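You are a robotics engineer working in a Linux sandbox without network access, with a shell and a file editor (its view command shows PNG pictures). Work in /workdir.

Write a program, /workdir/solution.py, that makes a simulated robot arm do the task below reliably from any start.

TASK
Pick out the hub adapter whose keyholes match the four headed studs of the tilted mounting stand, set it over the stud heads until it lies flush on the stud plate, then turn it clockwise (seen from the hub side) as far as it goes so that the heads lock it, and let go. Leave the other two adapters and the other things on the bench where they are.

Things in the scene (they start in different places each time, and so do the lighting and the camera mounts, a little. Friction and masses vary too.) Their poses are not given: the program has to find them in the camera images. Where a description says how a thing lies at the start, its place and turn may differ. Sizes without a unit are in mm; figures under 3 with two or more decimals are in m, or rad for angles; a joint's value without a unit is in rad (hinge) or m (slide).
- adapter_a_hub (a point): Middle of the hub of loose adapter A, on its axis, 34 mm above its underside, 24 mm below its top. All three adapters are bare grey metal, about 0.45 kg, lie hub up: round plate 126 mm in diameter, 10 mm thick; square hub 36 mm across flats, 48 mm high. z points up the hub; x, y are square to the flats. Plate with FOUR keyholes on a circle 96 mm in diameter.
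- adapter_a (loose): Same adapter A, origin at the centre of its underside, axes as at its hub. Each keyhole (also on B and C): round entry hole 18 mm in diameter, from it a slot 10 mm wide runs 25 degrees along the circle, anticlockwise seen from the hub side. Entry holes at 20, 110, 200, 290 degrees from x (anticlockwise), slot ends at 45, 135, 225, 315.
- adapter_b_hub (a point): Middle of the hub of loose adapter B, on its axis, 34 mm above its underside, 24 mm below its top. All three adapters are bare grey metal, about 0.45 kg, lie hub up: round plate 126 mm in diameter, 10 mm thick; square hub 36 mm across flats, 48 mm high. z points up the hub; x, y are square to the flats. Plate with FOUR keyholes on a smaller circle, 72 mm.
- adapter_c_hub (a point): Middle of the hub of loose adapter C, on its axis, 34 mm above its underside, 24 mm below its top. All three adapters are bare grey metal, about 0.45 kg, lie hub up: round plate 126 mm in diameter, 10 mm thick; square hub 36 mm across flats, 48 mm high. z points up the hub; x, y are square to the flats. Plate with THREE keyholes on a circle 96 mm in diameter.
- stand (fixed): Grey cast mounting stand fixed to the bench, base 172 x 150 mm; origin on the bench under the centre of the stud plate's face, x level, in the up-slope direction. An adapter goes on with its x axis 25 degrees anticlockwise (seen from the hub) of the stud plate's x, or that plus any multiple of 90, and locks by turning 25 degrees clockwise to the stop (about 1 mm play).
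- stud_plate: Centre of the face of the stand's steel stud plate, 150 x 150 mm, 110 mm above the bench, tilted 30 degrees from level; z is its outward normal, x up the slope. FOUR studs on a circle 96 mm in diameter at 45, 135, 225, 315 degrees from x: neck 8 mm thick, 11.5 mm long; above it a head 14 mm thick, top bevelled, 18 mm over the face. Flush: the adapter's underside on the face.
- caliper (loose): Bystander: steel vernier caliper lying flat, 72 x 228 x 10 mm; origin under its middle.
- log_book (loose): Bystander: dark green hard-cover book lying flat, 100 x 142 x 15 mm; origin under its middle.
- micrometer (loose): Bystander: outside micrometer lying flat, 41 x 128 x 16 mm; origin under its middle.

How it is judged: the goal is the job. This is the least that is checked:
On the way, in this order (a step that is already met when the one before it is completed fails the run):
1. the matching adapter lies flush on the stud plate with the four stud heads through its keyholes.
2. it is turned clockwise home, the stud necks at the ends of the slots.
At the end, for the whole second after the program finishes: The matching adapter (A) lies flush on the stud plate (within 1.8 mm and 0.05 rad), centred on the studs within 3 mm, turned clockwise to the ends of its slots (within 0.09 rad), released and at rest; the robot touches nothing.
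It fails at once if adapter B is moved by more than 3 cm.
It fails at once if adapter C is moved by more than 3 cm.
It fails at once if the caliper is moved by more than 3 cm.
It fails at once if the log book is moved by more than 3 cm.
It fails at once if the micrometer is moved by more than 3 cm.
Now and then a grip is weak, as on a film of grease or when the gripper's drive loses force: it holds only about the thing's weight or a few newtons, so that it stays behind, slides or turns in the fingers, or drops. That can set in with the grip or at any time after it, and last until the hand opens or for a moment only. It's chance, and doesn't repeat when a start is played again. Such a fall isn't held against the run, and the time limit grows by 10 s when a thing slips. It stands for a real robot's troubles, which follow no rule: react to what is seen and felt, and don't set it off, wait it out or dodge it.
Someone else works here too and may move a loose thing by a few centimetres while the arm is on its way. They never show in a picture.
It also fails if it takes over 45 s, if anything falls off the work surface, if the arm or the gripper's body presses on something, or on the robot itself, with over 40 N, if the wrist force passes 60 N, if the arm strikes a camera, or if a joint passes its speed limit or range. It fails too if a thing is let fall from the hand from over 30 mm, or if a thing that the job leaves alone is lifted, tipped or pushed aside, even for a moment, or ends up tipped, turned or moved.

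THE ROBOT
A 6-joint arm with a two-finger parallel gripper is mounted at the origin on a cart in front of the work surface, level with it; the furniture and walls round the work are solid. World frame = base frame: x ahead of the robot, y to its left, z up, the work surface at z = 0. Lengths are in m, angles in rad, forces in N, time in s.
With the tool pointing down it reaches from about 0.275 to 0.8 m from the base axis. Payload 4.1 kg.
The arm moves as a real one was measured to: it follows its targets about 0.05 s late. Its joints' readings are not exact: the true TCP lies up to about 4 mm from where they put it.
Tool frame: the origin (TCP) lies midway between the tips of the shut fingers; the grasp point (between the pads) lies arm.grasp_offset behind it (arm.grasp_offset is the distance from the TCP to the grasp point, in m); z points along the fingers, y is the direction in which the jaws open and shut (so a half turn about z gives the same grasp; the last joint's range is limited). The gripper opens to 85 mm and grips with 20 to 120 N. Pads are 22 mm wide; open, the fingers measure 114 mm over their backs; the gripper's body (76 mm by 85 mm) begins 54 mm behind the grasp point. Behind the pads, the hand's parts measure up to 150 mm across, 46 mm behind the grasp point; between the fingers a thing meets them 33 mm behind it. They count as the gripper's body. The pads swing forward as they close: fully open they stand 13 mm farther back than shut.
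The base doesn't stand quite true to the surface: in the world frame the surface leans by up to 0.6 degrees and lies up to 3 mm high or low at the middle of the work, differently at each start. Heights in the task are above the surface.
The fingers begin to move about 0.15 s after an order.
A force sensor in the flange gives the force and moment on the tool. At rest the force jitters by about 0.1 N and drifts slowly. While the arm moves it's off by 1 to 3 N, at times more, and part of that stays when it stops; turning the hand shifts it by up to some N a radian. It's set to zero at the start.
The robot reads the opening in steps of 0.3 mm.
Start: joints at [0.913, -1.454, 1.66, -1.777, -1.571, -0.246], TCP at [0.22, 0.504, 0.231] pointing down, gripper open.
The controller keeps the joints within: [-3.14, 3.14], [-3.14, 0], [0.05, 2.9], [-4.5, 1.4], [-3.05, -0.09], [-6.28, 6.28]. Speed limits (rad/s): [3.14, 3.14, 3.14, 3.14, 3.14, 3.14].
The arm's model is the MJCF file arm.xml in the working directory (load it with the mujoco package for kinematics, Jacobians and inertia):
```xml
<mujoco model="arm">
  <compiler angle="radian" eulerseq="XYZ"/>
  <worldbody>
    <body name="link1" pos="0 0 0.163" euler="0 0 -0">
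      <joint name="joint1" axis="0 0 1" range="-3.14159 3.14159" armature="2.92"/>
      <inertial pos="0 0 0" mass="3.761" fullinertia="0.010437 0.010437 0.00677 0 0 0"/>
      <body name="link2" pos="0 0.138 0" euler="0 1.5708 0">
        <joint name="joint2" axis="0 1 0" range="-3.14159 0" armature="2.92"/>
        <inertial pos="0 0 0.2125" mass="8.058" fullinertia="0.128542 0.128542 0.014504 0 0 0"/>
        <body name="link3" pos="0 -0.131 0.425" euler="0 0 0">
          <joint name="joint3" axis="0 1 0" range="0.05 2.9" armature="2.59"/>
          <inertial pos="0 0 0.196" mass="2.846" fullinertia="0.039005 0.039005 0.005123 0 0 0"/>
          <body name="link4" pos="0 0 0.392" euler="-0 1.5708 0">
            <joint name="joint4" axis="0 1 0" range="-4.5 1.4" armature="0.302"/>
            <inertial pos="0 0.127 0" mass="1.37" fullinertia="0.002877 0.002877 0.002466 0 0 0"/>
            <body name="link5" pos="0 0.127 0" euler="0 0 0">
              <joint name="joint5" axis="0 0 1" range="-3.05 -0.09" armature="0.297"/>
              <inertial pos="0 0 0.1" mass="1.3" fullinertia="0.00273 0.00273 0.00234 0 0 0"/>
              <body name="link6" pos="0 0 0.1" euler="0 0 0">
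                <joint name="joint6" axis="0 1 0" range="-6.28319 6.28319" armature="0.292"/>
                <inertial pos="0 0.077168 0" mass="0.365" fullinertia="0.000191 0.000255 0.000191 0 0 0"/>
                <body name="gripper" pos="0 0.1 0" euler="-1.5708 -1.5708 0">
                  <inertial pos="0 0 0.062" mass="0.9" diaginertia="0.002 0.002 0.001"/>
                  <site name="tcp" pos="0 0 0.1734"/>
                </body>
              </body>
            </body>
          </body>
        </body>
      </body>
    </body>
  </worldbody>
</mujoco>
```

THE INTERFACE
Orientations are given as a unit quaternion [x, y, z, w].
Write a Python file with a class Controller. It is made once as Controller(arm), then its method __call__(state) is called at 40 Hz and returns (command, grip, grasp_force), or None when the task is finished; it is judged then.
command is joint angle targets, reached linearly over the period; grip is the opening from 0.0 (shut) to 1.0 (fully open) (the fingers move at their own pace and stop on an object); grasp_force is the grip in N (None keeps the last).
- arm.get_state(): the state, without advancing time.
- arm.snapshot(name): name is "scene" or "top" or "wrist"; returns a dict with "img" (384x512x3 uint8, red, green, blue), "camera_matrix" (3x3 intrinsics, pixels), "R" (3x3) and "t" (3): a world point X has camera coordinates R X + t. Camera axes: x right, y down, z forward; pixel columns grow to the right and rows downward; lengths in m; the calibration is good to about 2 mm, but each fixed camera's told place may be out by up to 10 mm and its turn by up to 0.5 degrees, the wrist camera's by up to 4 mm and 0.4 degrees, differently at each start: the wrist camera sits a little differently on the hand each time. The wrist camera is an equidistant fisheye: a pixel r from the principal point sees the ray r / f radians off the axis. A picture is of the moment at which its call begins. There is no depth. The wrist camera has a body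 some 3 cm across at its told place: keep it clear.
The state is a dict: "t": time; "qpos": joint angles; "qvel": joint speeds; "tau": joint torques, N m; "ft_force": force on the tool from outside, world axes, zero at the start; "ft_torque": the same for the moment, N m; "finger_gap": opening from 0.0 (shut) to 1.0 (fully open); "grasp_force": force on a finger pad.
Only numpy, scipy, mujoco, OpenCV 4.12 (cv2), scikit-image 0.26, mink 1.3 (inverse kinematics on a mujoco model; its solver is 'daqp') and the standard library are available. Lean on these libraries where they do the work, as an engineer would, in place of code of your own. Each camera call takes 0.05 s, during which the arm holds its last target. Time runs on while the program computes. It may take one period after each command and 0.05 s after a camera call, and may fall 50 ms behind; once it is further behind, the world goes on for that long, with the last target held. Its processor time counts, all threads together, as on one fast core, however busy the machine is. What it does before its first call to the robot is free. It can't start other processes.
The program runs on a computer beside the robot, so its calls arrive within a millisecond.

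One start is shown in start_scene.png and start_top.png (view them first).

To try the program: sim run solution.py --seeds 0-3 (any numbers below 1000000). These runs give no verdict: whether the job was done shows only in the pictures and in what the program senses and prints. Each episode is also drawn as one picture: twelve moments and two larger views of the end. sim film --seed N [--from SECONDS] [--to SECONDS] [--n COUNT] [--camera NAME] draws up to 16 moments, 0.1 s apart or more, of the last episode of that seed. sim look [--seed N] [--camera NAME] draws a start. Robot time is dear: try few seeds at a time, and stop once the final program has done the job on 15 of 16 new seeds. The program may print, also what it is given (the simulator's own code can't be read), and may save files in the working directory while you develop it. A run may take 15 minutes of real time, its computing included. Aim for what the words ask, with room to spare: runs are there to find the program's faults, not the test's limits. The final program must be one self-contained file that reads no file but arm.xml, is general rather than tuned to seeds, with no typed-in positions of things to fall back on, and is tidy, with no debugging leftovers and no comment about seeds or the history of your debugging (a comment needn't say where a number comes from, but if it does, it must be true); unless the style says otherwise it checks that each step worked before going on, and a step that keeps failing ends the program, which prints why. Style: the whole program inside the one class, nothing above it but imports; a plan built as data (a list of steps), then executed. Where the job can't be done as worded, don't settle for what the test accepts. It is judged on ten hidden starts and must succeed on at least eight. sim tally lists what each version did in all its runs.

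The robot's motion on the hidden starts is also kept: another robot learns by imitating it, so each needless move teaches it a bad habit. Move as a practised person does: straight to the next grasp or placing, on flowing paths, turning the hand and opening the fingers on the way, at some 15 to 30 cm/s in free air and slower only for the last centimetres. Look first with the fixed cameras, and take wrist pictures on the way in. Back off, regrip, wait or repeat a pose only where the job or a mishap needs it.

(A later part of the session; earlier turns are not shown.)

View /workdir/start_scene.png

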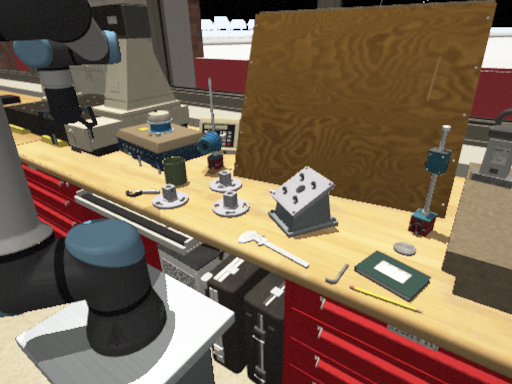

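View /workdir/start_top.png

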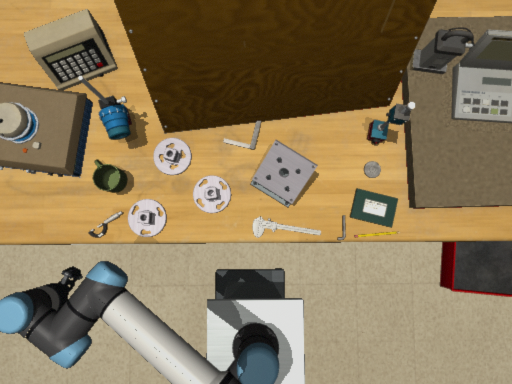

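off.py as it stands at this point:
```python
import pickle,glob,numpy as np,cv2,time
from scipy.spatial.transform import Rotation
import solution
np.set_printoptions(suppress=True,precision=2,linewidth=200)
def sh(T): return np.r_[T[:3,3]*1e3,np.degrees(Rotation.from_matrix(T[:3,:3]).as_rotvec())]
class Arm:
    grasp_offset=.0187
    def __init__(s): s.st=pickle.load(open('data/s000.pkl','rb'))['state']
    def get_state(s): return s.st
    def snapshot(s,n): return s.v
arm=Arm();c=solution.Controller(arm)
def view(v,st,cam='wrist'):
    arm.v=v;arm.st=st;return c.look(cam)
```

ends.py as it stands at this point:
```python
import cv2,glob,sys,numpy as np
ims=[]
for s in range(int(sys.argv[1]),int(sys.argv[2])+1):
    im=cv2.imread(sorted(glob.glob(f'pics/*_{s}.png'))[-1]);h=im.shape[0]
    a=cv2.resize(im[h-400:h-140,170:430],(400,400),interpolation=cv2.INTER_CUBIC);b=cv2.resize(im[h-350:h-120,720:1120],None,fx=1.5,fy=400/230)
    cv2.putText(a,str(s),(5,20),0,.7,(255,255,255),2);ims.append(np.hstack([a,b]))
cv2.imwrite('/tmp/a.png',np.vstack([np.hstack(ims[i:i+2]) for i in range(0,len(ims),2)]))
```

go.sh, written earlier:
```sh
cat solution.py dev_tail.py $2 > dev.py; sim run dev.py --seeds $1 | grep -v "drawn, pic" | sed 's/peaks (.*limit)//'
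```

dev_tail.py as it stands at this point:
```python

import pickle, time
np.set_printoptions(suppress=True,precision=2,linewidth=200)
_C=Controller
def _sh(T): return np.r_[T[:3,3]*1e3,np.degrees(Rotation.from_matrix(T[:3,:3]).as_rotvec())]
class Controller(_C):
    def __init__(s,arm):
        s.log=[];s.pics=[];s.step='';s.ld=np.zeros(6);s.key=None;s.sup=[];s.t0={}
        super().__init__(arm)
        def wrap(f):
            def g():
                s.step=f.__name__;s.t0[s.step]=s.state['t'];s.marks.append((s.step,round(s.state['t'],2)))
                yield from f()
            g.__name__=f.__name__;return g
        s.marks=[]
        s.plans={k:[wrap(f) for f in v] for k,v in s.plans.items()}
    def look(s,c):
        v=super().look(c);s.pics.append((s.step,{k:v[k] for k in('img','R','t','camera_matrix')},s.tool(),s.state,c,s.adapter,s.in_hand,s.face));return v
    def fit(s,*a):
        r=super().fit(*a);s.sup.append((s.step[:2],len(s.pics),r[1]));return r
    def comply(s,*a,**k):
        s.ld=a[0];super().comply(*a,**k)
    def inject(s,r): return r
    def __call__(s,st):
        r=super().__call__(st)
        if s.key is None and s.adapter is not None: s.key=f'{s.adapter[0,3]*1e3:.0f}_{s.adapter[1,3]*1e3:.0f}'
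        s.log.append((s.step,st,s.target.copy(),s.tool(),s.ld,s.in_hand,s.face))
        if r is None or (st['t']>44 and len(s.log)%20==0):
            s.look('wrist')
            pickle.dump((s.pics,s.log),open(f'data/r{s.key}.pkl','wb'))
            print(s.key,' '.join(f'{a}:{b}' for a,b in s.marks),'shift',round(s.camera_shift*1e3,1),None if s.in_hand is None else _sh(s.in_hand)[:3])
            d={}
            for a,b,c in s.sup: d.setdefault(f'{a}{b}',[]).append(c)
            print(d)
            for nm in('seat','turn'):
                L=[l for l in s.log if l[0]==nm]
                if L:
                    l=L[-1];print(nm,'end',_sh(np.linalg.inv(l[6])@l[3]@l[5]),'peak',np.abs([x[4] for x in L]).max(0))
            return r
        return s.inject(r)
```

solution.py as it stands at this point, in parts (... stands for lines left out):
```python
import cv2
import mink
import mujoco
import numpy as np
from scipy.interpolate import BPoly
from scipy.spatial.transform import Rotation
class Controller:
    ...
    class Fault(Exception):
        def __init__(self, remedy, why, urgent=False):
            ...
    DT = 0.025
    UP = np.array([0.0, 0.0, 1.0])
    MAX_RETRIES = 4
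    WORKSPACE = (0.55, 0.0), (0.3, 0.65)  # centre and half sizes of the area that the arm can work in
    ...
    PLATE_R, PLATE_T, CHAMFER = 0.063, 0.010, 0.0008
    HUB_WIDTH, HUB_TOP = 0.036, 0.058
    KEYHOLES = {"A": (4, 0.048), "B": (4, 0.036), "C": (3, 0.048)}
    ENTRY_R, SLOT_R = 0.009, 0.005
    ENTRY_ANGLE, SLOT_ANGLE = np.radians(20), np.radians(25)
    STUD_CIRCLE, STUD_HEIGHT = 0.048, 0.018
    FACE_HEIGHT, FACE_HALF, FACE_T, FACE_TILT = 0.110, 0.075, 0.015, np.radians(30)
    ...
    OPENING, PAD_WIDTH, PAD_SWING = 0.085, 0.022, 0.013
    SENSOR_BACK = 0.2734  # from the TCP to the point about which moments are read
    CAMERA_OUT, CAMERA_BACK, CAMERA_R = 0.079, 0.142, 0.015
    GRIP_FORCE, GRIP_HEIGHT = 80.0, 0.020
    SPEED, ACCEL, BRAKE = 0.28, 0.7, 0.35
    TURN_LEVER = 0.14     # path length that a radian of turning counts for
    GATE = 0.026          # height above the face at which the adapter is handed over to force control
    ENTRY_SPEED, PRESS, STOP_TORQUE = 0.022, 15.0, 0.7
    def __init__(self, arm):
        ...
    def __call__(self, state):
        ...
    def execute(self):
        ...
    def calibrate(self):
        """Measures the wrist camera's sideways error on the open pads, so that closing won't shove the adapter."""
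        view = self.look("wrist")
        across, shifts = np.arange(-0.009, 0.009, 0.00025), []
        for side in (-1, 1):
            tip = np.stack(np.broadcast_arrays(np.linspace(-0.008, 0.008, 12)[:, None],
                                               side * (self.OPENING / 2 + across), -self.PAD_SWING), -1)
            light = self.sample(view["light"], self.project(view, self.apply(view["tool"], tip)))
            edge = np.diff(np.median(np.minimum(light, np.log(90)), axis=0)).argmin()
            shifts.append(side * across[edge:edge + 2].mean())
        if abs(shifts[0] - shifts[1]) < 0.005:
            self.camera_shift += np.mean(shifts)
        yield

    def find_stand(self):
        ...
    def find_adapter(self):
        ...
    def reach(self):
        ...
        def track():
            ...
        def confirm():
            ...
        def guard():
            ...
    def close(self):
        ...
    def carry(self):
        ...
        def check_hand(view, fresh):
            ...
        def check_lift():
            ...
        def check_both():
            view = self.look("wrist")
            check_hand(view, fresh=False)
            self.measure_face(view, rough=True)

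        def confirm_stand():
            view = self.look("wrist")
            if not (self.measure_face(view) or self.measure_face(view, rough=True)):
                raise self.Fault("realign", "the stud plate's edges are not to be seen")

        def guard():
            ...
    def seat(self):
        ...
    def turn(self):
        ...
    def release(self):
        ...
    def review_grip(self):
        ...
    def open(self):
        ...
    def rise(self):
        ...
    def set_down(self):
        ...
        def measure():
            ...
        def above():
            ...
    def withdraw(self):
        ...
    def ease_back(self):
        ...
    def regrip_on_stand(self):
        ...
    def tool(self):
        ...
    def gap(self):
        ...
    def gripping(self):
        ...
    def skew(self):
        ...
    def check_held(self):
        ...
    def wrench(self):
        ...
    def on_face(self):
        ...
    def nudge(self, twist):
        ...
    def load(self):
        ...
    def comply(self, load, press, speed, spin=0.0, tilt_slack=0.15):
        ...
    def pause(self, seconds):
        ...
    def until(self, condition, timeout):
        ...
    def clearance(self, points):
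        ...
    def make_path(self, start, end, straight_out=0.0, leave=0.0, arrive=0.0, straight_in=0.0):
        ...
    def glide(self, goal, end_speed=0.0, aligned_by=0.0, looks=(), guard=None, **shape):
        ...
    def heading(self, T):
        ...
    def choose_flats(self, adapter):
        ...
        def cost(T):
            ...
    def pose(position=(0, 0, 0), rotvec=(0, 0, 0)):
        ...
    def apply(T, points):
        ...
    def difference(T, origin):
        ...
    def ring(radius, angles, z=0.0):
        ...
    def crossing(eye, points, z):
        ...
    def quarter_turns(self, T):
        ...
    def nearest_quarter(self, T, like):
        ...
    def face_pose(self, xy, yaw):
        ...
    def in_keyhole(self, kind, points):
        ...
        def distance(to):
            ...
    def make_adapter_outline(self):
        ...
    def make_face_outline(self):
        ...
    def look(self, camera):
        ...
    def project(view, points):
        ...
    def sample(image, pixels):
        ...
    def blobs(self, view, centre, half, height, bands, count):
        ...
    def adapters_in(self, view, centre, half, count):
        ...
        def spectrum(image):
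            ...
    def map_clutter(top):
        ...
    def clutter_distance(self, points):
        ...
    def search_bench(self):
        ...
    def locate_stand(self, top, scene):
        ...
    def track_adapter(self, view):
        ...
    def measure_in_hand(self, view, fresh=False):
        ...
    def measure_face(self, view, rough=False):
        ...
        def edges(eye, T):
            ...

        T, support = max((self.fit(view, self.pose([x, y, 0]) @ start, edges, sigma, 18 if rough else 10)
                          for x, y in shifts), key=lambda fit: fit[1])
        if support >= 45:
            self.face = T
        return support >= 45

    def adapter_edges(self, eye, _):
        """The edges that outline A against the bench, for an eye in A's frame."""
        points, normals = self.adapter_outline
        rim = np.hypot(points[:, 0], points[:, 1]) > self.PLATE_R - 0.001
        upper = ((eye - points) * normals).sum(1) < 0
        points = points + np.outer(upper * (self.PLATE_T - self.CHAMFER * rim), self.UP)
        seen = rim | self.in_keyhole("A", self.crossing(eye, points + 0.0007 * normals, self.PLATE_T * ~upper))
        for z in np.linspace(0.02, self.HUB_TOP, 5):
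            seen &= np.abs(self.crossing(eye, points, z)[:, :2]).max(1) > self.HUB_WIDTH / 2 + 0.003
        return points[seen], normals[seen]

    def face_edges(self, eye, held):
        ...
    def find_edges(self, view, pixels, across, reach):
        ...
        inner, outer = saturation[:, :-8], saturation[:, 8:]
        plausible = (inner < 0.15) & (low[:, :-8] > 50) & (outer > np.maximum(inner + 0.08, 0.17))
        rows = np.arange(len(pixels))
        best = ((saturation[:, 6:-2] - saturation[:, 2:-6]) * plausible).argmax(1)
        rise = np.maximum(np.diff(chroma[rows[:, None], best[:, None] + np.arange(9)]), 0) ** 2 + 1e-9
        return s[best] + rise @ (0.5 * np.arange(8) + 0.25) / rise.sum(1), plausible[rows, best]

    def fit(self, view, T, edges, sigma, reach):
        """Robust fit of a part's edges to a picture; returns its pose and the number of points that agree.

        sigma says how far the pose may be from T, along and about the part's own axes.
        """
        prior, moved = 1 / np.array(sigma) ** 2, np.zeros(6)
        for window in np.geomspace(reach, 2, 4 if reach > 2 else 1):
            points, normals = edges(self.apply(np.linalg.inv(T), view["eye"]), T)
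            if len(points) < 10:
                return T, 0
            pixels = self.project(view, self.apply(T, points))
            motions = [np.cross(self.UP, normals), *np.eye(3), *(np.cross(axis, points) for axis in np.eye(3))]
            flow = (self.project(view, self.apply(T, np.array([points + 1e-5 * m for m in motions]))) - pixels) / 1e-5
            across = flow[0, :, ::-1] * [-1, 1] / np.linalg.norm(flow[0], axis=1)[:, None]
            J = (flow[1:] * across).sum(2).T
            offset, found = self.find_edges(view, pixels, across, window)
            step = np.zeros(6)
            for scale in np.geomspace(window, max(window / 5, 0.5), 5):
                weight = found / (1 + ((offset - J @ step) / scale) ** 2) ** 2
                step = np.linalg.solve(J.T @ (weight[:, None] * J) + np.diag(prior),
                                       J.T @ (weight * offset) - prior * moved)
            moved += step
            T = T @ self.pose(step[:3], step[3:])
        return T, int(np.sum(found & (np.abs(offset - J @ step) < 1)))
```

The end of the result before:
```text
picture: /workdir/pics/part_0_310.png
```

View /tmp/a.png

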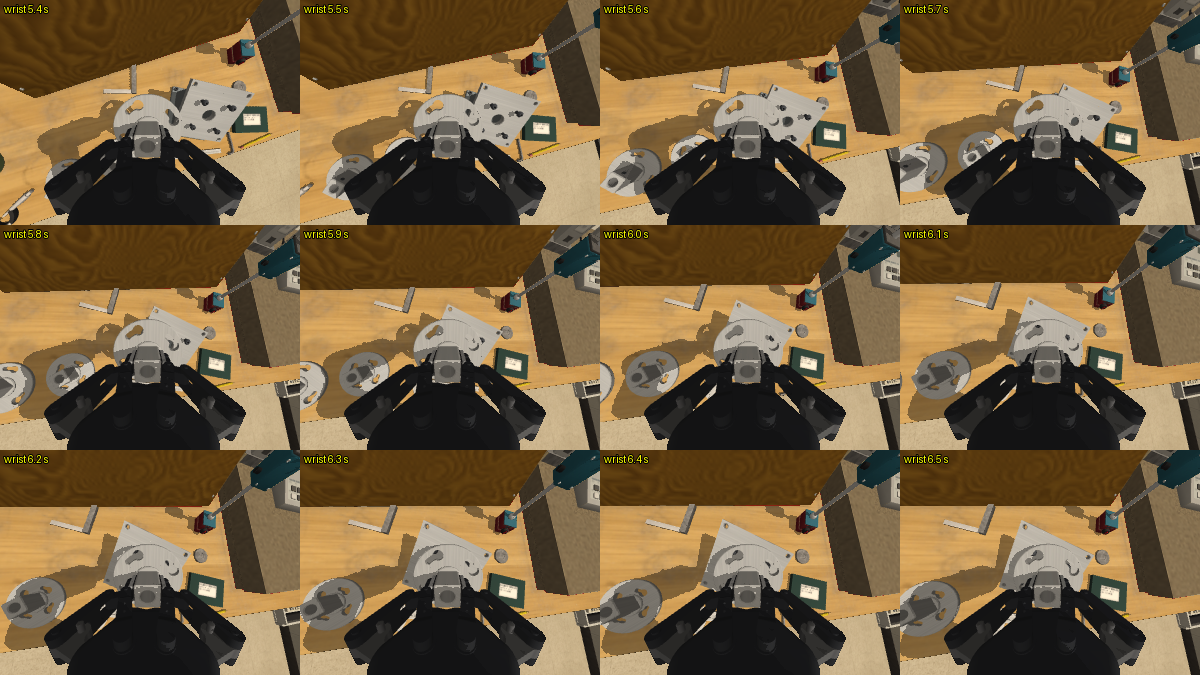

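```bash
cd /workdir; cat > i5.py <<'E'

_D=Controller
class Controller(_D):
    def measure_face(s,v,rough=False):
        F=s.face;r=super().measure_face(v,rough);print(round(s.state['t'],2),'face',rough,r,_sh(np.linalg.inv(F)@s.face),_sh(s.face)[:3],'hand',_sh(s.in_hand),s.sup[-7:])
        pickle.dump((s.pics,s.log),open(f'data/x310.pkl','wb'))
        return r
E
bash go.sh 310 i5.py; python - <<'E'
import cv2,glob
im=cv2.imread(sorted(glob.glob('pics/film*_310.png'))[0]);h=im.shape[0];a=im[h-400:h-100,150:450]
im=cv2.imread(sorted(glob.glob('pics/film*_310.png'))[-1]);b=im[h-400:h-100,150:450]
import numpy as np;cv2.imwrite('/tmp/a.png',cv2.resize(np.hstack([a,b]),None,fx=2.5,fy=2.5,interpolation=cv2.INTER_CUBIC))
E
```

View /tmp/a.png

```text
seed 310: ran (14.52 s)
  : {'wrist_N': 58.72, 'joint_speed': 0.45}
  printed:
    5.7 face True True [  1.35 -15.51  -6.79  -0.01  -0.09  -0.1 ] [ 529.86 -174.03  104.79] hand [  -2.29   -0.16   20.24 -179.78   -0.09    1.74] [('ca', 9, 84), ('ca', 9, 82), ('ca', 9, 72), ('ca', 9, 72), ('ca', 9, 72), ('ca', 9, 73), ('ca', 9, 71)]
    6.12 face False True [-1.9   1.87 -8.32 -0.04  0.11 -0.07] [ 532.94 -173.35   96.64] hand [  -2.29   -0.16   20.24 -179.78   -0.09    1.74] [('ca', 9, 82), ('ca', 9, 72), ('ca', 9, 72), ('ca', 9, 72), ('ca', 9, 73), ('ca', 9, 71), ('ca', 10, 60)]
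    Step 'carry': the adapter met something on the way; going on with plan 'realign'
    8.12 face True True [ 1.45  9.04 23.05 -0.13 -0.1  -0.01] [ 527.26 -160.92  117.34] hand [  -2.44   -0.24   20.52 -179.92    0.34    1.51] [('ca', 12, 68), ('ca', 12, 68), ('ca', 12, 90), ('ca', 12, 83), ('ca', 12, 90), ('ca', 12, 80), ('ca', 12, 90)]
    8.57 face False True [-1.02 -0.05 -5.29  0.06  0.02  0.06] [ 528.86 -161.69  112.25] hand [  -2.44   -0.24   20.52 -179.92    0.34    1.51] [('ca', 12, 68), ('ca', 12, 90), ('ca', 12, 83), ('ca', 12, 90), ('ca', 12, 80), ('ca', 12, 90), ('ca', 13, 95)]
    The adapter is locked on the stand.
    619_172 calibrate:0.0 find_stand:0.07 find_adapter:0.2 reach:0.2 close:3.42 carry:4.03 withdraw:6.42 carry:7.58 seat:9.05 turn:10.72 release:12.18 shift -1.5 [-2.44 -0.24 20.52]
    {'re5': [231, 230], 're6': [215, 213], 'cl7': [181, 173], 'ca8': [153, 153], 'ca9': [84, 82, 72, 72, 72, 73, 71], 'ca10': [60], 'ca11': [88, 89, 89, 89, 89], 'ca12': [68, 68, 90, 83, 90, 80, 90], 'ca13': [95]}
    seat end [ 0.09 -0.06 -0.39 -0.35 -0.1  25.  ] peak [ 2.16  3.28 18.17  0.83  0.19  0.09]
    turn end [-0.3  -0.16 -0.4  -0.05  0.02 -0.67] peak [ 5.31  2.01 14.15  0.5   0.35  0.6 ]
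1 run
```

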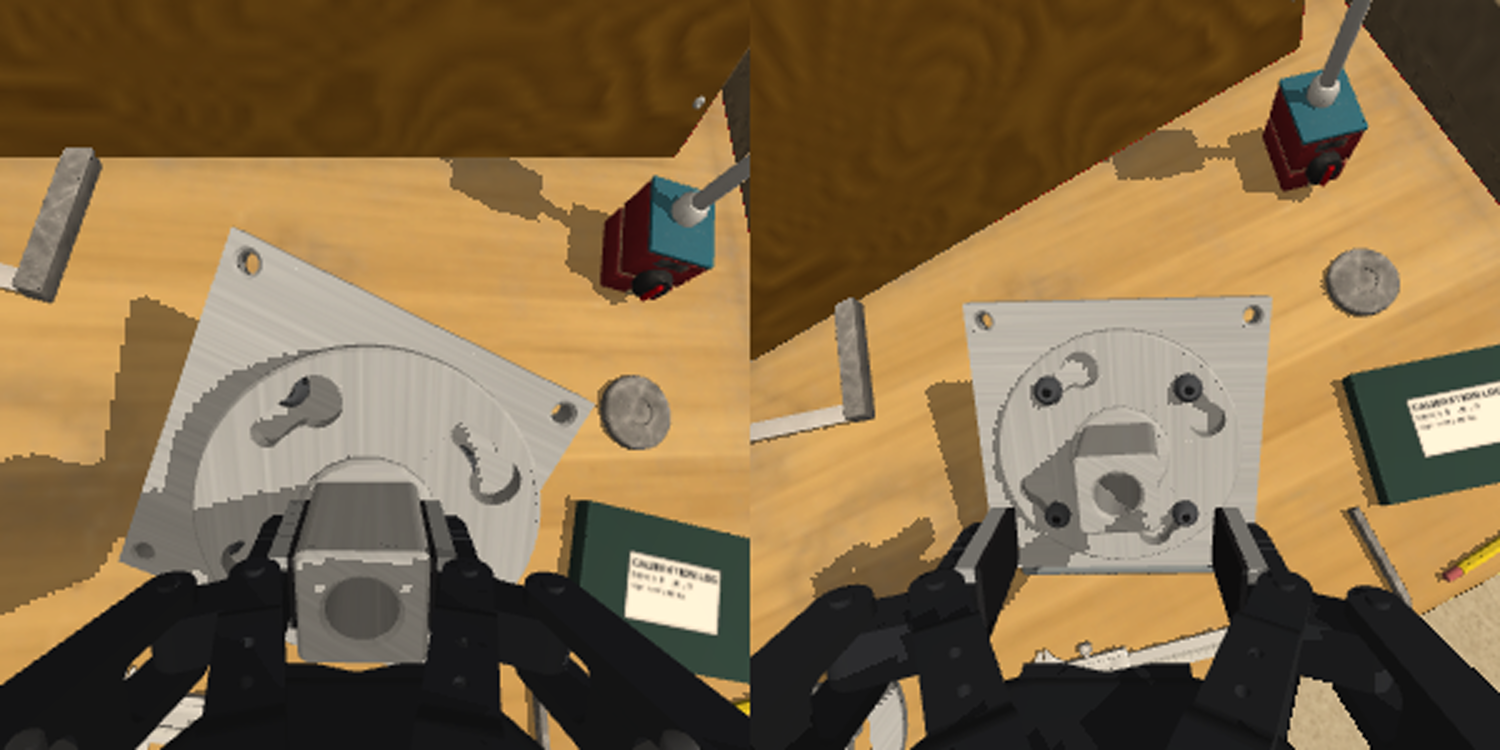

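```bash
cd /workdir; cp solution.py v14.py; python - <<'E'
s=open('solution.py').read()
def rep(a,b):
    global s
    assert s.count(a)==1,a
    s=s.replace(a,b)
def between(a,b,new):
    global s
    i=s.index(a);j=s.index(b,i);s=s[:i]+new+s[j:]
between("    def measure_face(","    def adapter_edges",'''    def measure_face(self, view):
        """Updates the stud plate's pose from its edges and its known height; tells whether they were found."""
        held = view["tool"] @ self.in_hand
        yaw = np.arctan2(self.face[1, 0], self.face[0, 0])
        shifts = [(0, 0)] + [(x, y) for x in (-0.012, 0.012) for y in (-0.012, 0.012)]
        starts = [self.face_pose(self.face[:2, 3] + shift, yaw) for shift in shifts]
        sigma = [0.02, 0.02, 0.003, 0.007, 0.007, 0.06]

        def edges(eye, T):
            return self.face_edges(eye, np.linalg.inv(T) @ held)

        T, support = max((self.fit(view, T, edges, sigma, 18, world_axes=True) for T in starts), key=lambda fit: fit[1])
        if support >= 45:
            self.face = T
        return support >= 45

''')
rep("self.measure_face(view, rough=True)\n\n        def confirm","self.measure_face(view)\n\n        def confirm")
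rep('''            view = self.look("wrist")
            if not (self.measure_face(view) or self.measure_face(view, rough=True)):
''','''            if not self.measure_face(self.look("wrist")):
''')
rep("def fit(self, view, T, edges, sigma, reach):","def fit(self, view, T, edges, sigma, reach, world_axes=False):")
rep("along and about the part's own axes.","along and about the part's own axes or the world's.")
rep("        prior, moved = 1 / np.array(sigma) ** 2, np.zeros(6)\n","""        axes = np.kron(np.eye(2), T[:3, :3] if world_axes else np.eye(3))
        prior, moved = axes.T @ np.diag(1 / np.array(sigma) ** 2) @ axes, np.zeros(6)
""")
rep('''J.T @ (weight[:, None] * J) + np.diag(prior),
                                       J.T @ (weight * offset) - prior * moved)''','''J.T @ (weight[:, None] * J) + prior, J.T @ (weight * offset) - prior @ moved)''')
open('solution.py','w').write(s)
d=open('dev_tail.py').read().replace("def fit(s,*a):","def fit(s,*a,**k):").replace("super().fit(*a)","super().fit(*a,**k)");open('dev_tail.py','w').write(d)
E
cat > t10.py <<'E'
from off import *
import v14
old=v14.Controller(arm);rng=np.random.default_rng(0)
for f in sorted(glob.glob('data/r*')):
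    pics,log=pickle.load(open(f,'rb'))
    idx=[i for i,p in enumerate(pics) if p[0]=='carry'];T=[l for l in log if l[0]=='turn']
    if not T: continue
    ref=T[0][6];l=T[len(T)//2]
    for pair in ([idx[-2:]]+([idx[1:3]] if '619_172' in f else [])):
        b,g=(pics[i] for i in pair);vb,vg=view(b[1],b[3]),view(g[1],g[3]);c.in_hand=old.in_hand=g[6];E=[];O=[];B=[]
        for k in range(16):
            a=rng.uniform(0,6.3);r=.025*rng.uniform()**.5
            c.face=old.face=c.face_pose(ref[:2,3]+[r*np.cos(a),r*np.sin(a)],np.arctan2(ref[1,0],ref[0,0])+rng.uniform(-.06,.06))
            t0=time.time();c.measure_face(vb);dt=time.time()-t0;B.append(sh(np.linalg.inv(ref)@c.face));ok=c.measure_face(vg);E.append(sh(np.linalg.inv(ref)@c.face)+(0 if ok else 99))
            old.measure_face(vb,True);old.measure_face(vg) or old.measure_face(vg,True);O.append(sh(np.linalg.inv(ref)@old.face))
        print(f[6:-4].ljust(8),'z',round(ref[2,3]*1e3-110,1),'B',np.abs(B).max(0)[:3],'C',np.abs(E).max(0),'old',np.abs(O).max(0)[:3],'flush',sh(np.linalg.inv(c.face)@l[3]@g[6])[:5],round(dt,3))
E
python t10.py; awk 'length>120{print FNR}' solution.py
```

```text
415_316  z 4.8 B [3.07 3.45 2.07] C [0.03 0.06 0.3  0.05 0.1  0.02] old [0.01 0.11 0.14] flush [-0.05  0.46  1.28 -0.09  0.04] 0.011
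430_313  z -0.2 B [0.36 0.46 0.31] C [0.   0.02 0.04 0.07 0.02 0.01] old [0.   0.04 0.02] flush [-0.16  0.32  0.58 -0.1   0.55] 0.012
442_280  z 2.0 B [1.27 0.28 1.88] C [0.   0.04 0.13 0.07 0.04 0.01] old [0.   0.04 0.08] flush [-0.06  0.29  0.46 -0.11 -0.11] 0.013
475_310  z -1.6 B [1.24 0.1  0.58] C [0.09 0.02 0.05 0.06 0.01 0.01] old [0.09 0.03 0.04] flush [-0.3   0.92  0.49  0.06 -0.67] 0.012
478_241  z 4.4 B [0.82 3.09 5.68] C [0.01 0.02 0.13 0.02 0.04 0.01] old [ 0.16  9.97 19.36] flush [ 0.08  0.36 -0.19  0.09 -0.19] 0.012
481_121  z 8.3 B [0.54 0.61 0.72] C [0.01 0.08 0.43 0.04 0.05 0.03] old [0.   0.06 0.12] flush [-0.14  0.22  0.4   0.09  0.  ] 0.014
532_136  z 2.9 B [0.07 1.25 0.45] C [0.   0.04 0.15 0.06 0.04 0.01] old [0.   0.09 0.18] flush [ 0.14  0.22 -0.18  0.   -0.04] 0.012
535_208  z 3.6 B [0.68 0.41 0.42] C [0.   0.02 0.14 0.02 0.04 0.02] old [0.   0.06 0.13] flush [ 0.4   0.07 -0.37 -0.26 -0.19] 0.012
535_49   z 3.0 B [2.09 4.45 5.14] C [0.   0.06 0.23 0.08 0.04 0.02] old [ 0.22  9.33 18.35] flush [ 0.14 -0.09  0.18  0.02 -0.02] 0.012
547_226  z -1.8 B [4.21 0.14 1.9 ] C [0.01 0.04 0.01 0.1  0.01 0.01] old [0.02 0.05 0.06] flush [-0.35  0.5   0.86  0.14 -0.05] 0.012
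547_91   z 1.5 B [1.16 2.61 2.93] C [0.   0.01 0.06 0.01 0.01 0.  ] old [ 0.03  9.42 18.1 ] flush [ 2.25  1.33 -0.14 -0.6  -0.23] 0.012
550_67   z 0.7 B [1.14 0.55 3.07] C [0.01 0.12 0.12 0.31 0.01 0.  ] old [0.   0.06 0.07] flush [-0.23  0.43  0.22 -0.24 -0.26] 0.012
568_175  z 2.0 B [0.2  1.05 2.89] C [0.48 0.04 0.28 0.02 0.04 0.03] old [ 1.73  9.88 18.07] flush [ 0.18 -0.04 -1.   -0.23  0.07] 0.011
583_235  z 0.3 B [0.58 1.19 1.25] C [0.   0.01 0.04 0.02 0.01 0.01] old [ 0.01  9.94 18.62] flush [ 0.16  0.17 -0.54 -0.32 -0.07] 0.012
598_337  z 3.3 B [0.7  0.36 0.11] C [0.   0.02 0.05 0.07 0.04 0.01] old [0.   0.05 0.05] flush [-0.31  0.37 -0.04  0.06  0.07] 0.012
601_199  z -0.2 B [1.81 3.21 1.3 ] C [0.   0.01 0.02 0.02 0.   0.  ] old [ 0.09 10.75  8.26] flush [ 0.21  0.34  1.69 -0.61 -0.91] 0.011
619_172  z 2.3 B [1.03 0.06 5.12] C [0.02 0.02 0.12 0.02 0.05 0.01] old [0.   0.03 0.05] flush [ 0.47 -0.08 -0.32 -0.43 -0.07] 0.012
619_172  z 2.3 B [1.32 6.31 3.58] C [0.21 0.17 0.84 0.12 0.18 0.03] old [ 0.47  9.05 17.95] flush [ 0.84  0.05  0.67 -0.17 -0.08] 0.011
```

```bash
cd /workdir; for r in 310 400-407; do sim run solution.py --seeds $r | grep -v "drawn, pic" | sed 's/peaks (.*limit)//'; done; python ends.py 400 407
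```

View /tmp/a.png

```text
seed 310: ran (11.95 s)
  : {'wrist_N': 13.15, 'joint_speed': 0.45}
  printed:
    The adapter is locked on the stand.
1 run
seed 400: ran (11.35 s, 0.07 s of it while the program computed)
  : {'wrist_N': 12.25, 'joint_speed': 0.18}
  printed:
    The adapter is locked on the stand.
seed 401: ran (11.0 s, 0.05 s of it while the program computed)
  : {'wrist_N': 13.35, 'joint_speed': 0.19}; upsets: ['adapter_a was moved 19 mm at 1.4 s']
  printed:
    The adapter is locked on the stand.
seed 402: ran (11.27 s, 0.05 s of it while the program computed)
  : {'wrist_N': 13.49, 'joint_speed': 0.18}; upsets: ['adapter_a was moved 20 mm at 0.9 s']
  printed:
    The adapter is locked on the stand.
seed 403: ran (11.28 s, 0.08 s of it while the program computed)
  : {'wrist_N': 13.55, 'joint_speed': 0.23}; upsets: ['adapter_a was moved 28 mm at 1.9 s']
  printed:
    The adapter is locked on the stand.
seed 404: ran (11.74 s, 0.07 s of it while the program computed)
  : {'wrist_N': 12.43, 'joint_speed': 0.37}; upsets: ['adapter_a was moved 27 mm at 1.8 s']
  printed:
    The adapter is locked on the stand.
seed 405: ran (13.03 s, 0.06 s of it while the program computed)
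  : {'wrist_N': 13.87, 'joint_speed': 0.59}
  printed:
    The adapter is locked on the stand.
seed 406: ran (11.62 s)
  : {'wrist_N': 14.93, 'joint_speed': 0.25}
  printed:
    The adapter is locked on the stand.
seed 407: ran (11.14 s, 0.07 s of it while the program computed)
  : {'wrist_N': 12.7, 'joint_speed': 0.21}
  printed:
    The adapter is locked on the stand.
8 run
```

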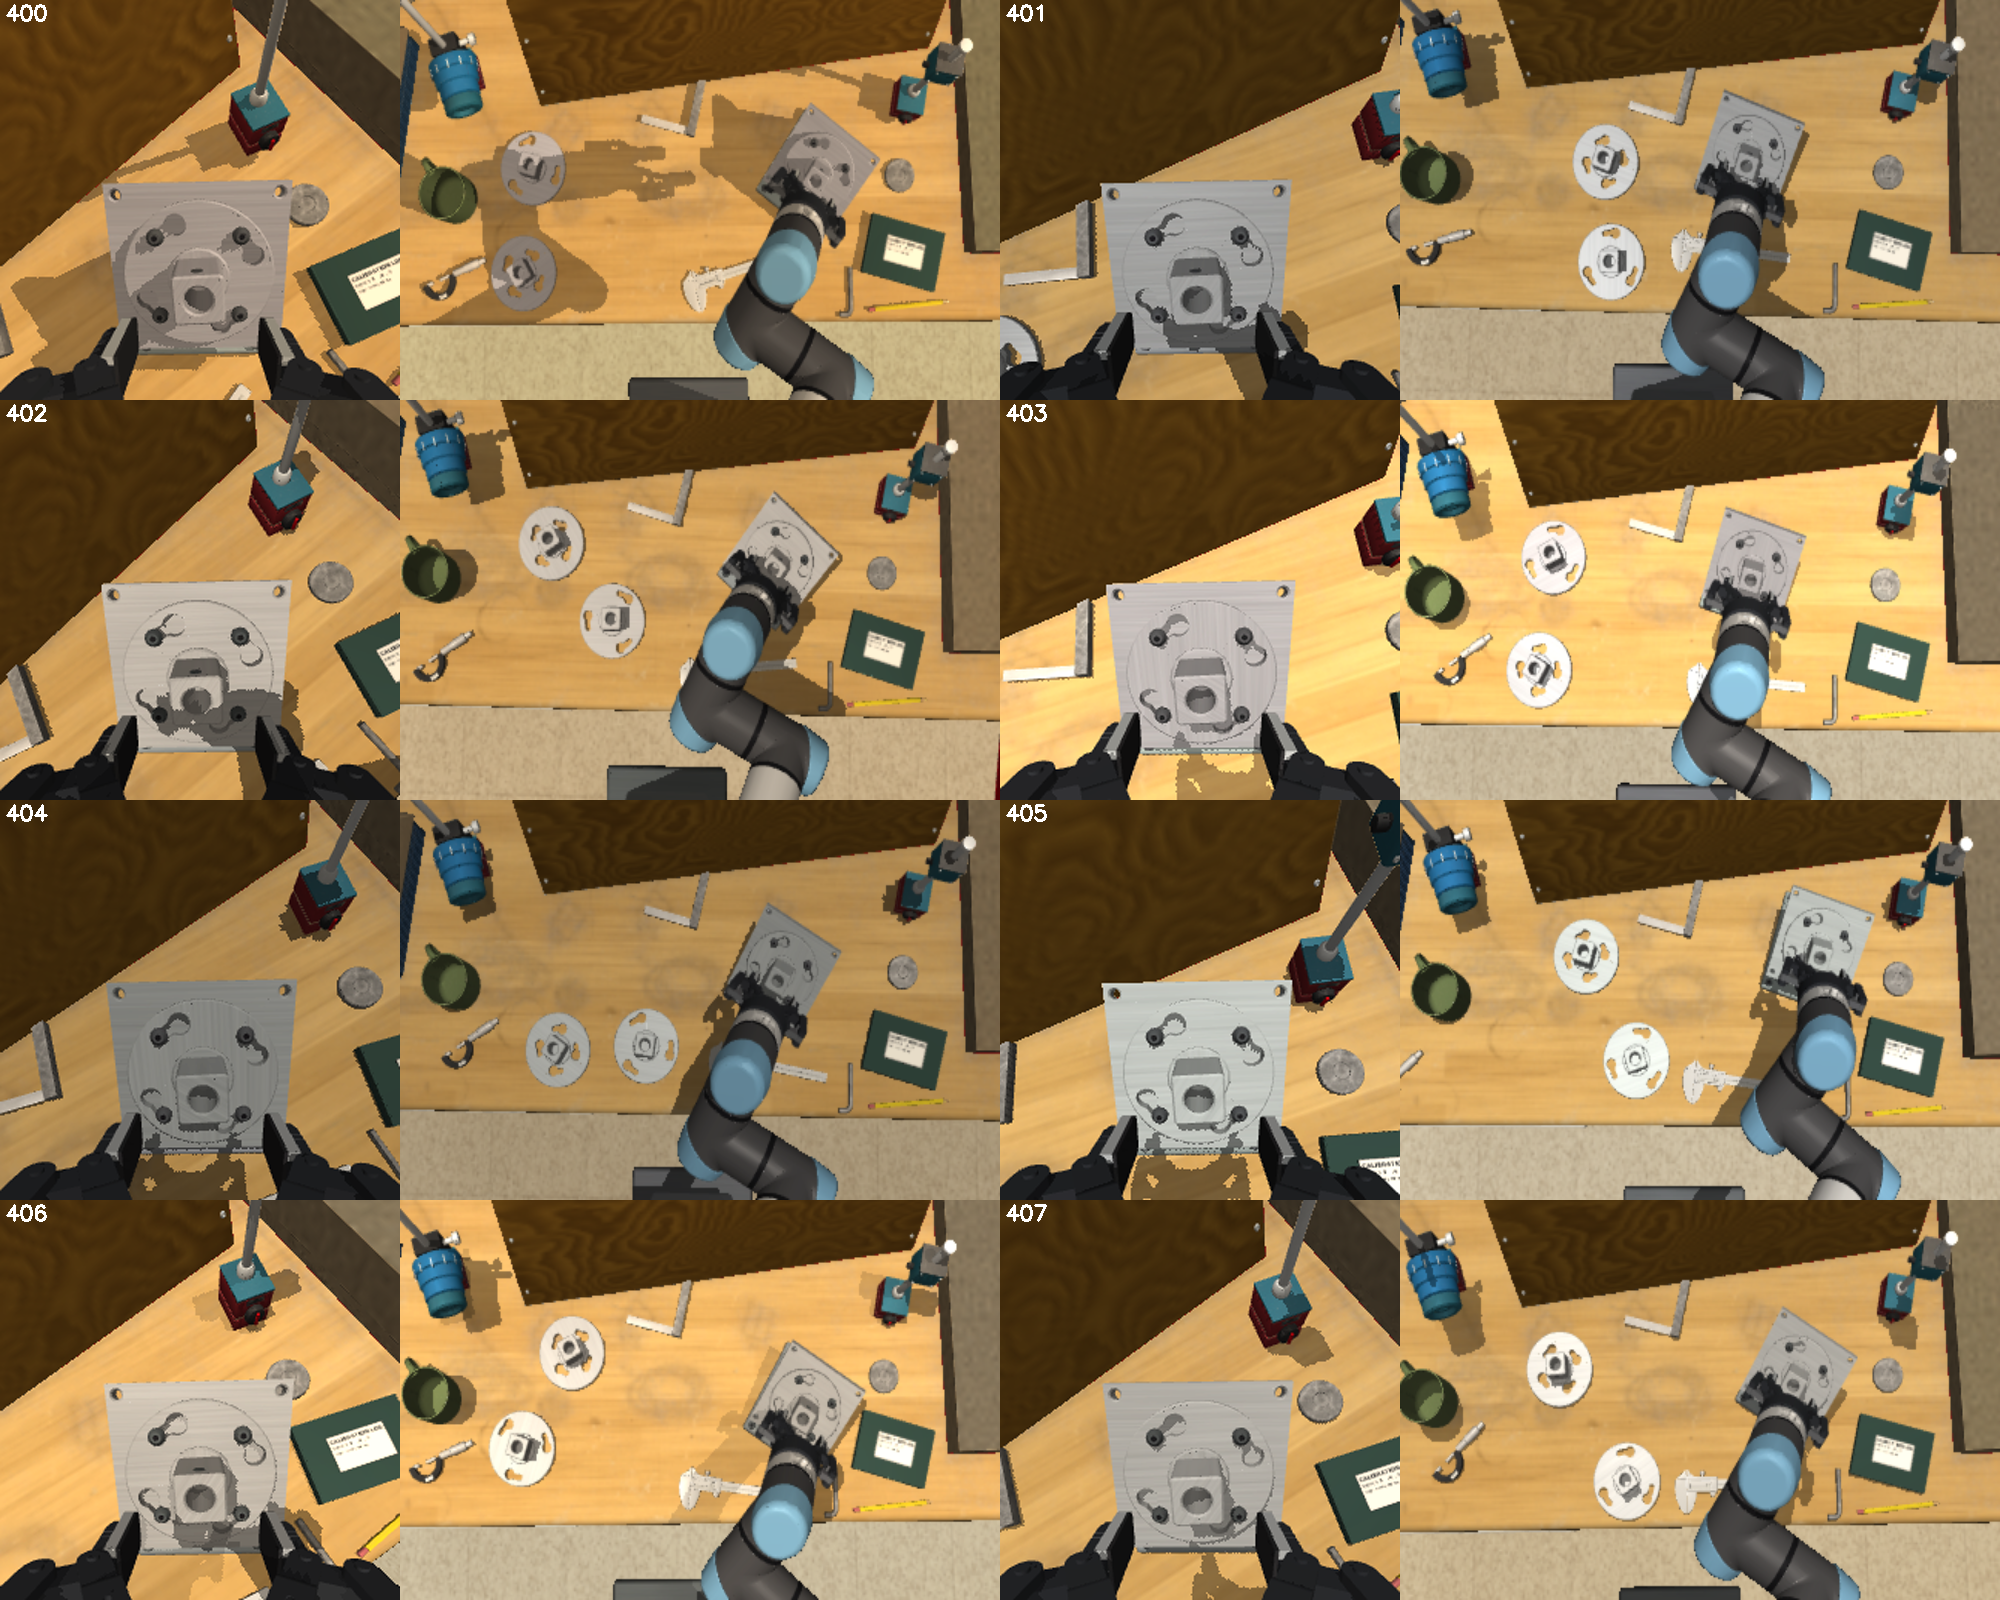

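```bash
cd /workdir; sim run solution.py --seeds 408-415 | grep -v "drawn, pic" | sed 's/peaks (.*limit)//'; python ends.py 408 415; sim tally | tail -3; mkdir -p /tmp/dev; for f in *.py go.sh data __pycache__; do [ $f = solution.py ] || mv $f /tmp/dev/; done; ls; grep -n -i "seed\|debug\|pickle" solution.py; wc -l solution.py
```

View /tmp/a.png

```text
seed 408: ran (11.84 s, 0.07 s of it while the program computed)
  : {'wrist_N': 12.33, 'joint_speed': 0.38}; upsets: ['adapter_a was moved 26 mm at 1.3 s']
  printed:
    The adapter is locked on the stand.
seed 409: ran (11.72 s, 0.07 s of it while the program computed)
  : {'wrist_N': 13.28, 'joint_speed': 0.38}
  printed:
    The adapter is locked on the stand.
seed 410: ran (11.68 s, 0.06 s of it while the program computed)
  : {'wrist_N': 12.53, 'joint_speed': 0.45}
  printed:
    The adapter is locked on the stand.
seed 411: ran (11.28 s, 0.06 s of it while the program computed)
  : {'wrist_N': 14.27, 'joint_speed': 0.23}; upsets: ['adapter_a was moved 29 mm at 2.0 s']
  printed:
    The adapter is locked on the stand.
seed 412: ran (11.21 s, 0.06 s of it while the program computed)
  : {'wrist_N': 11.61, 'joint_speed': 0.23}
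  printed:
    The adapter is locked on the stand.
seed 413: ran (10.92 s)
  : {'wrist_N': 13.52, 'joint_speed': 0.28}; upsets: ['adapter_a was moved 29 mm at 1.2 s']
  printed:
    The adapter is locked on the stand.
seed 414: ran (11.12 s)
  : {'wrist_N': 13.34, 'joint_speed': 0.21}
  printed:
    The adapter is locked on the stand.
seed 415: ran (11.77 s, 0.07 s of it while the program computed)
  : {'wrist_N': 11.23, 'joint_speed': 0.4}
  printed:
    The adapter is locked on the stand.
8 run
version 14, solution.py: 16 runs, on seeds 300-315; peak wrist force 61 N, highest fall 0 mm, largest shift of a thing to be left alone 0 mm
version 15, dev.py: 1 runs, on seeds 310; peak wrist force 59 N, highest fall 0 mm, largest shift of a thing to be left alone 0 mm
version 16, solution.py as it stands: 17 runs, on seeds 310,400-415; peak wrist force 15 N, highest fall 0 mm, largest shift of a thing to be left alone 0 mm
arm.xml
pics
solution.py
start_scene.png
start_top.png
823 solution.py
mv: cannot stat '__pycache__': No such file or directory
```

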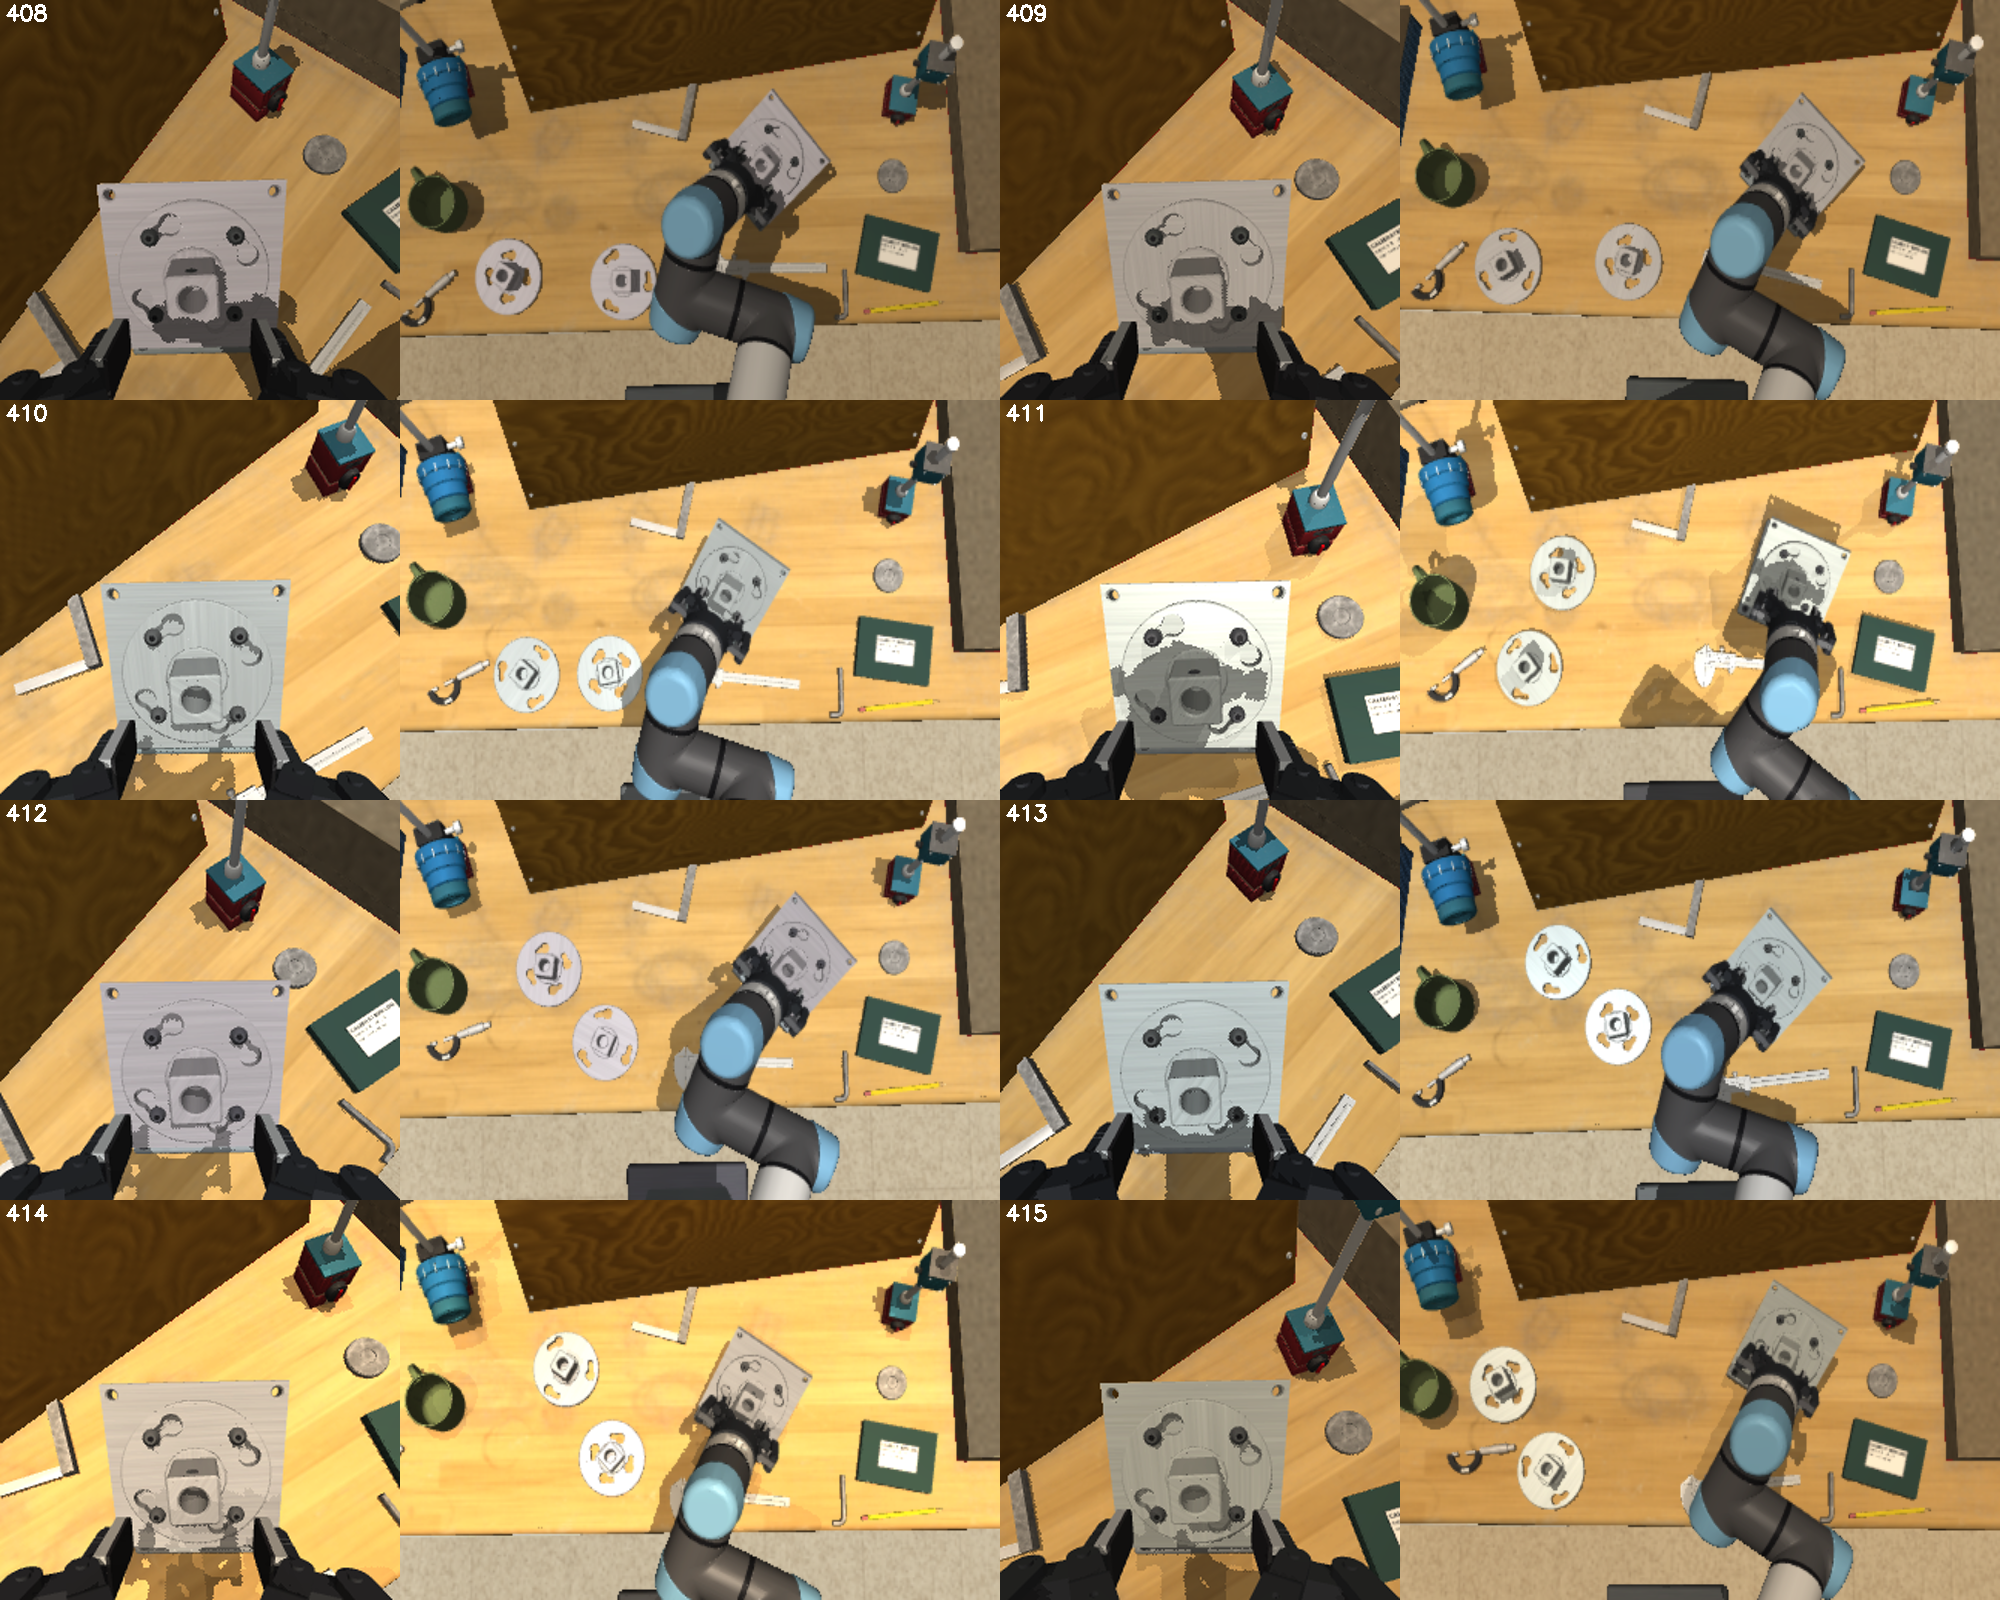

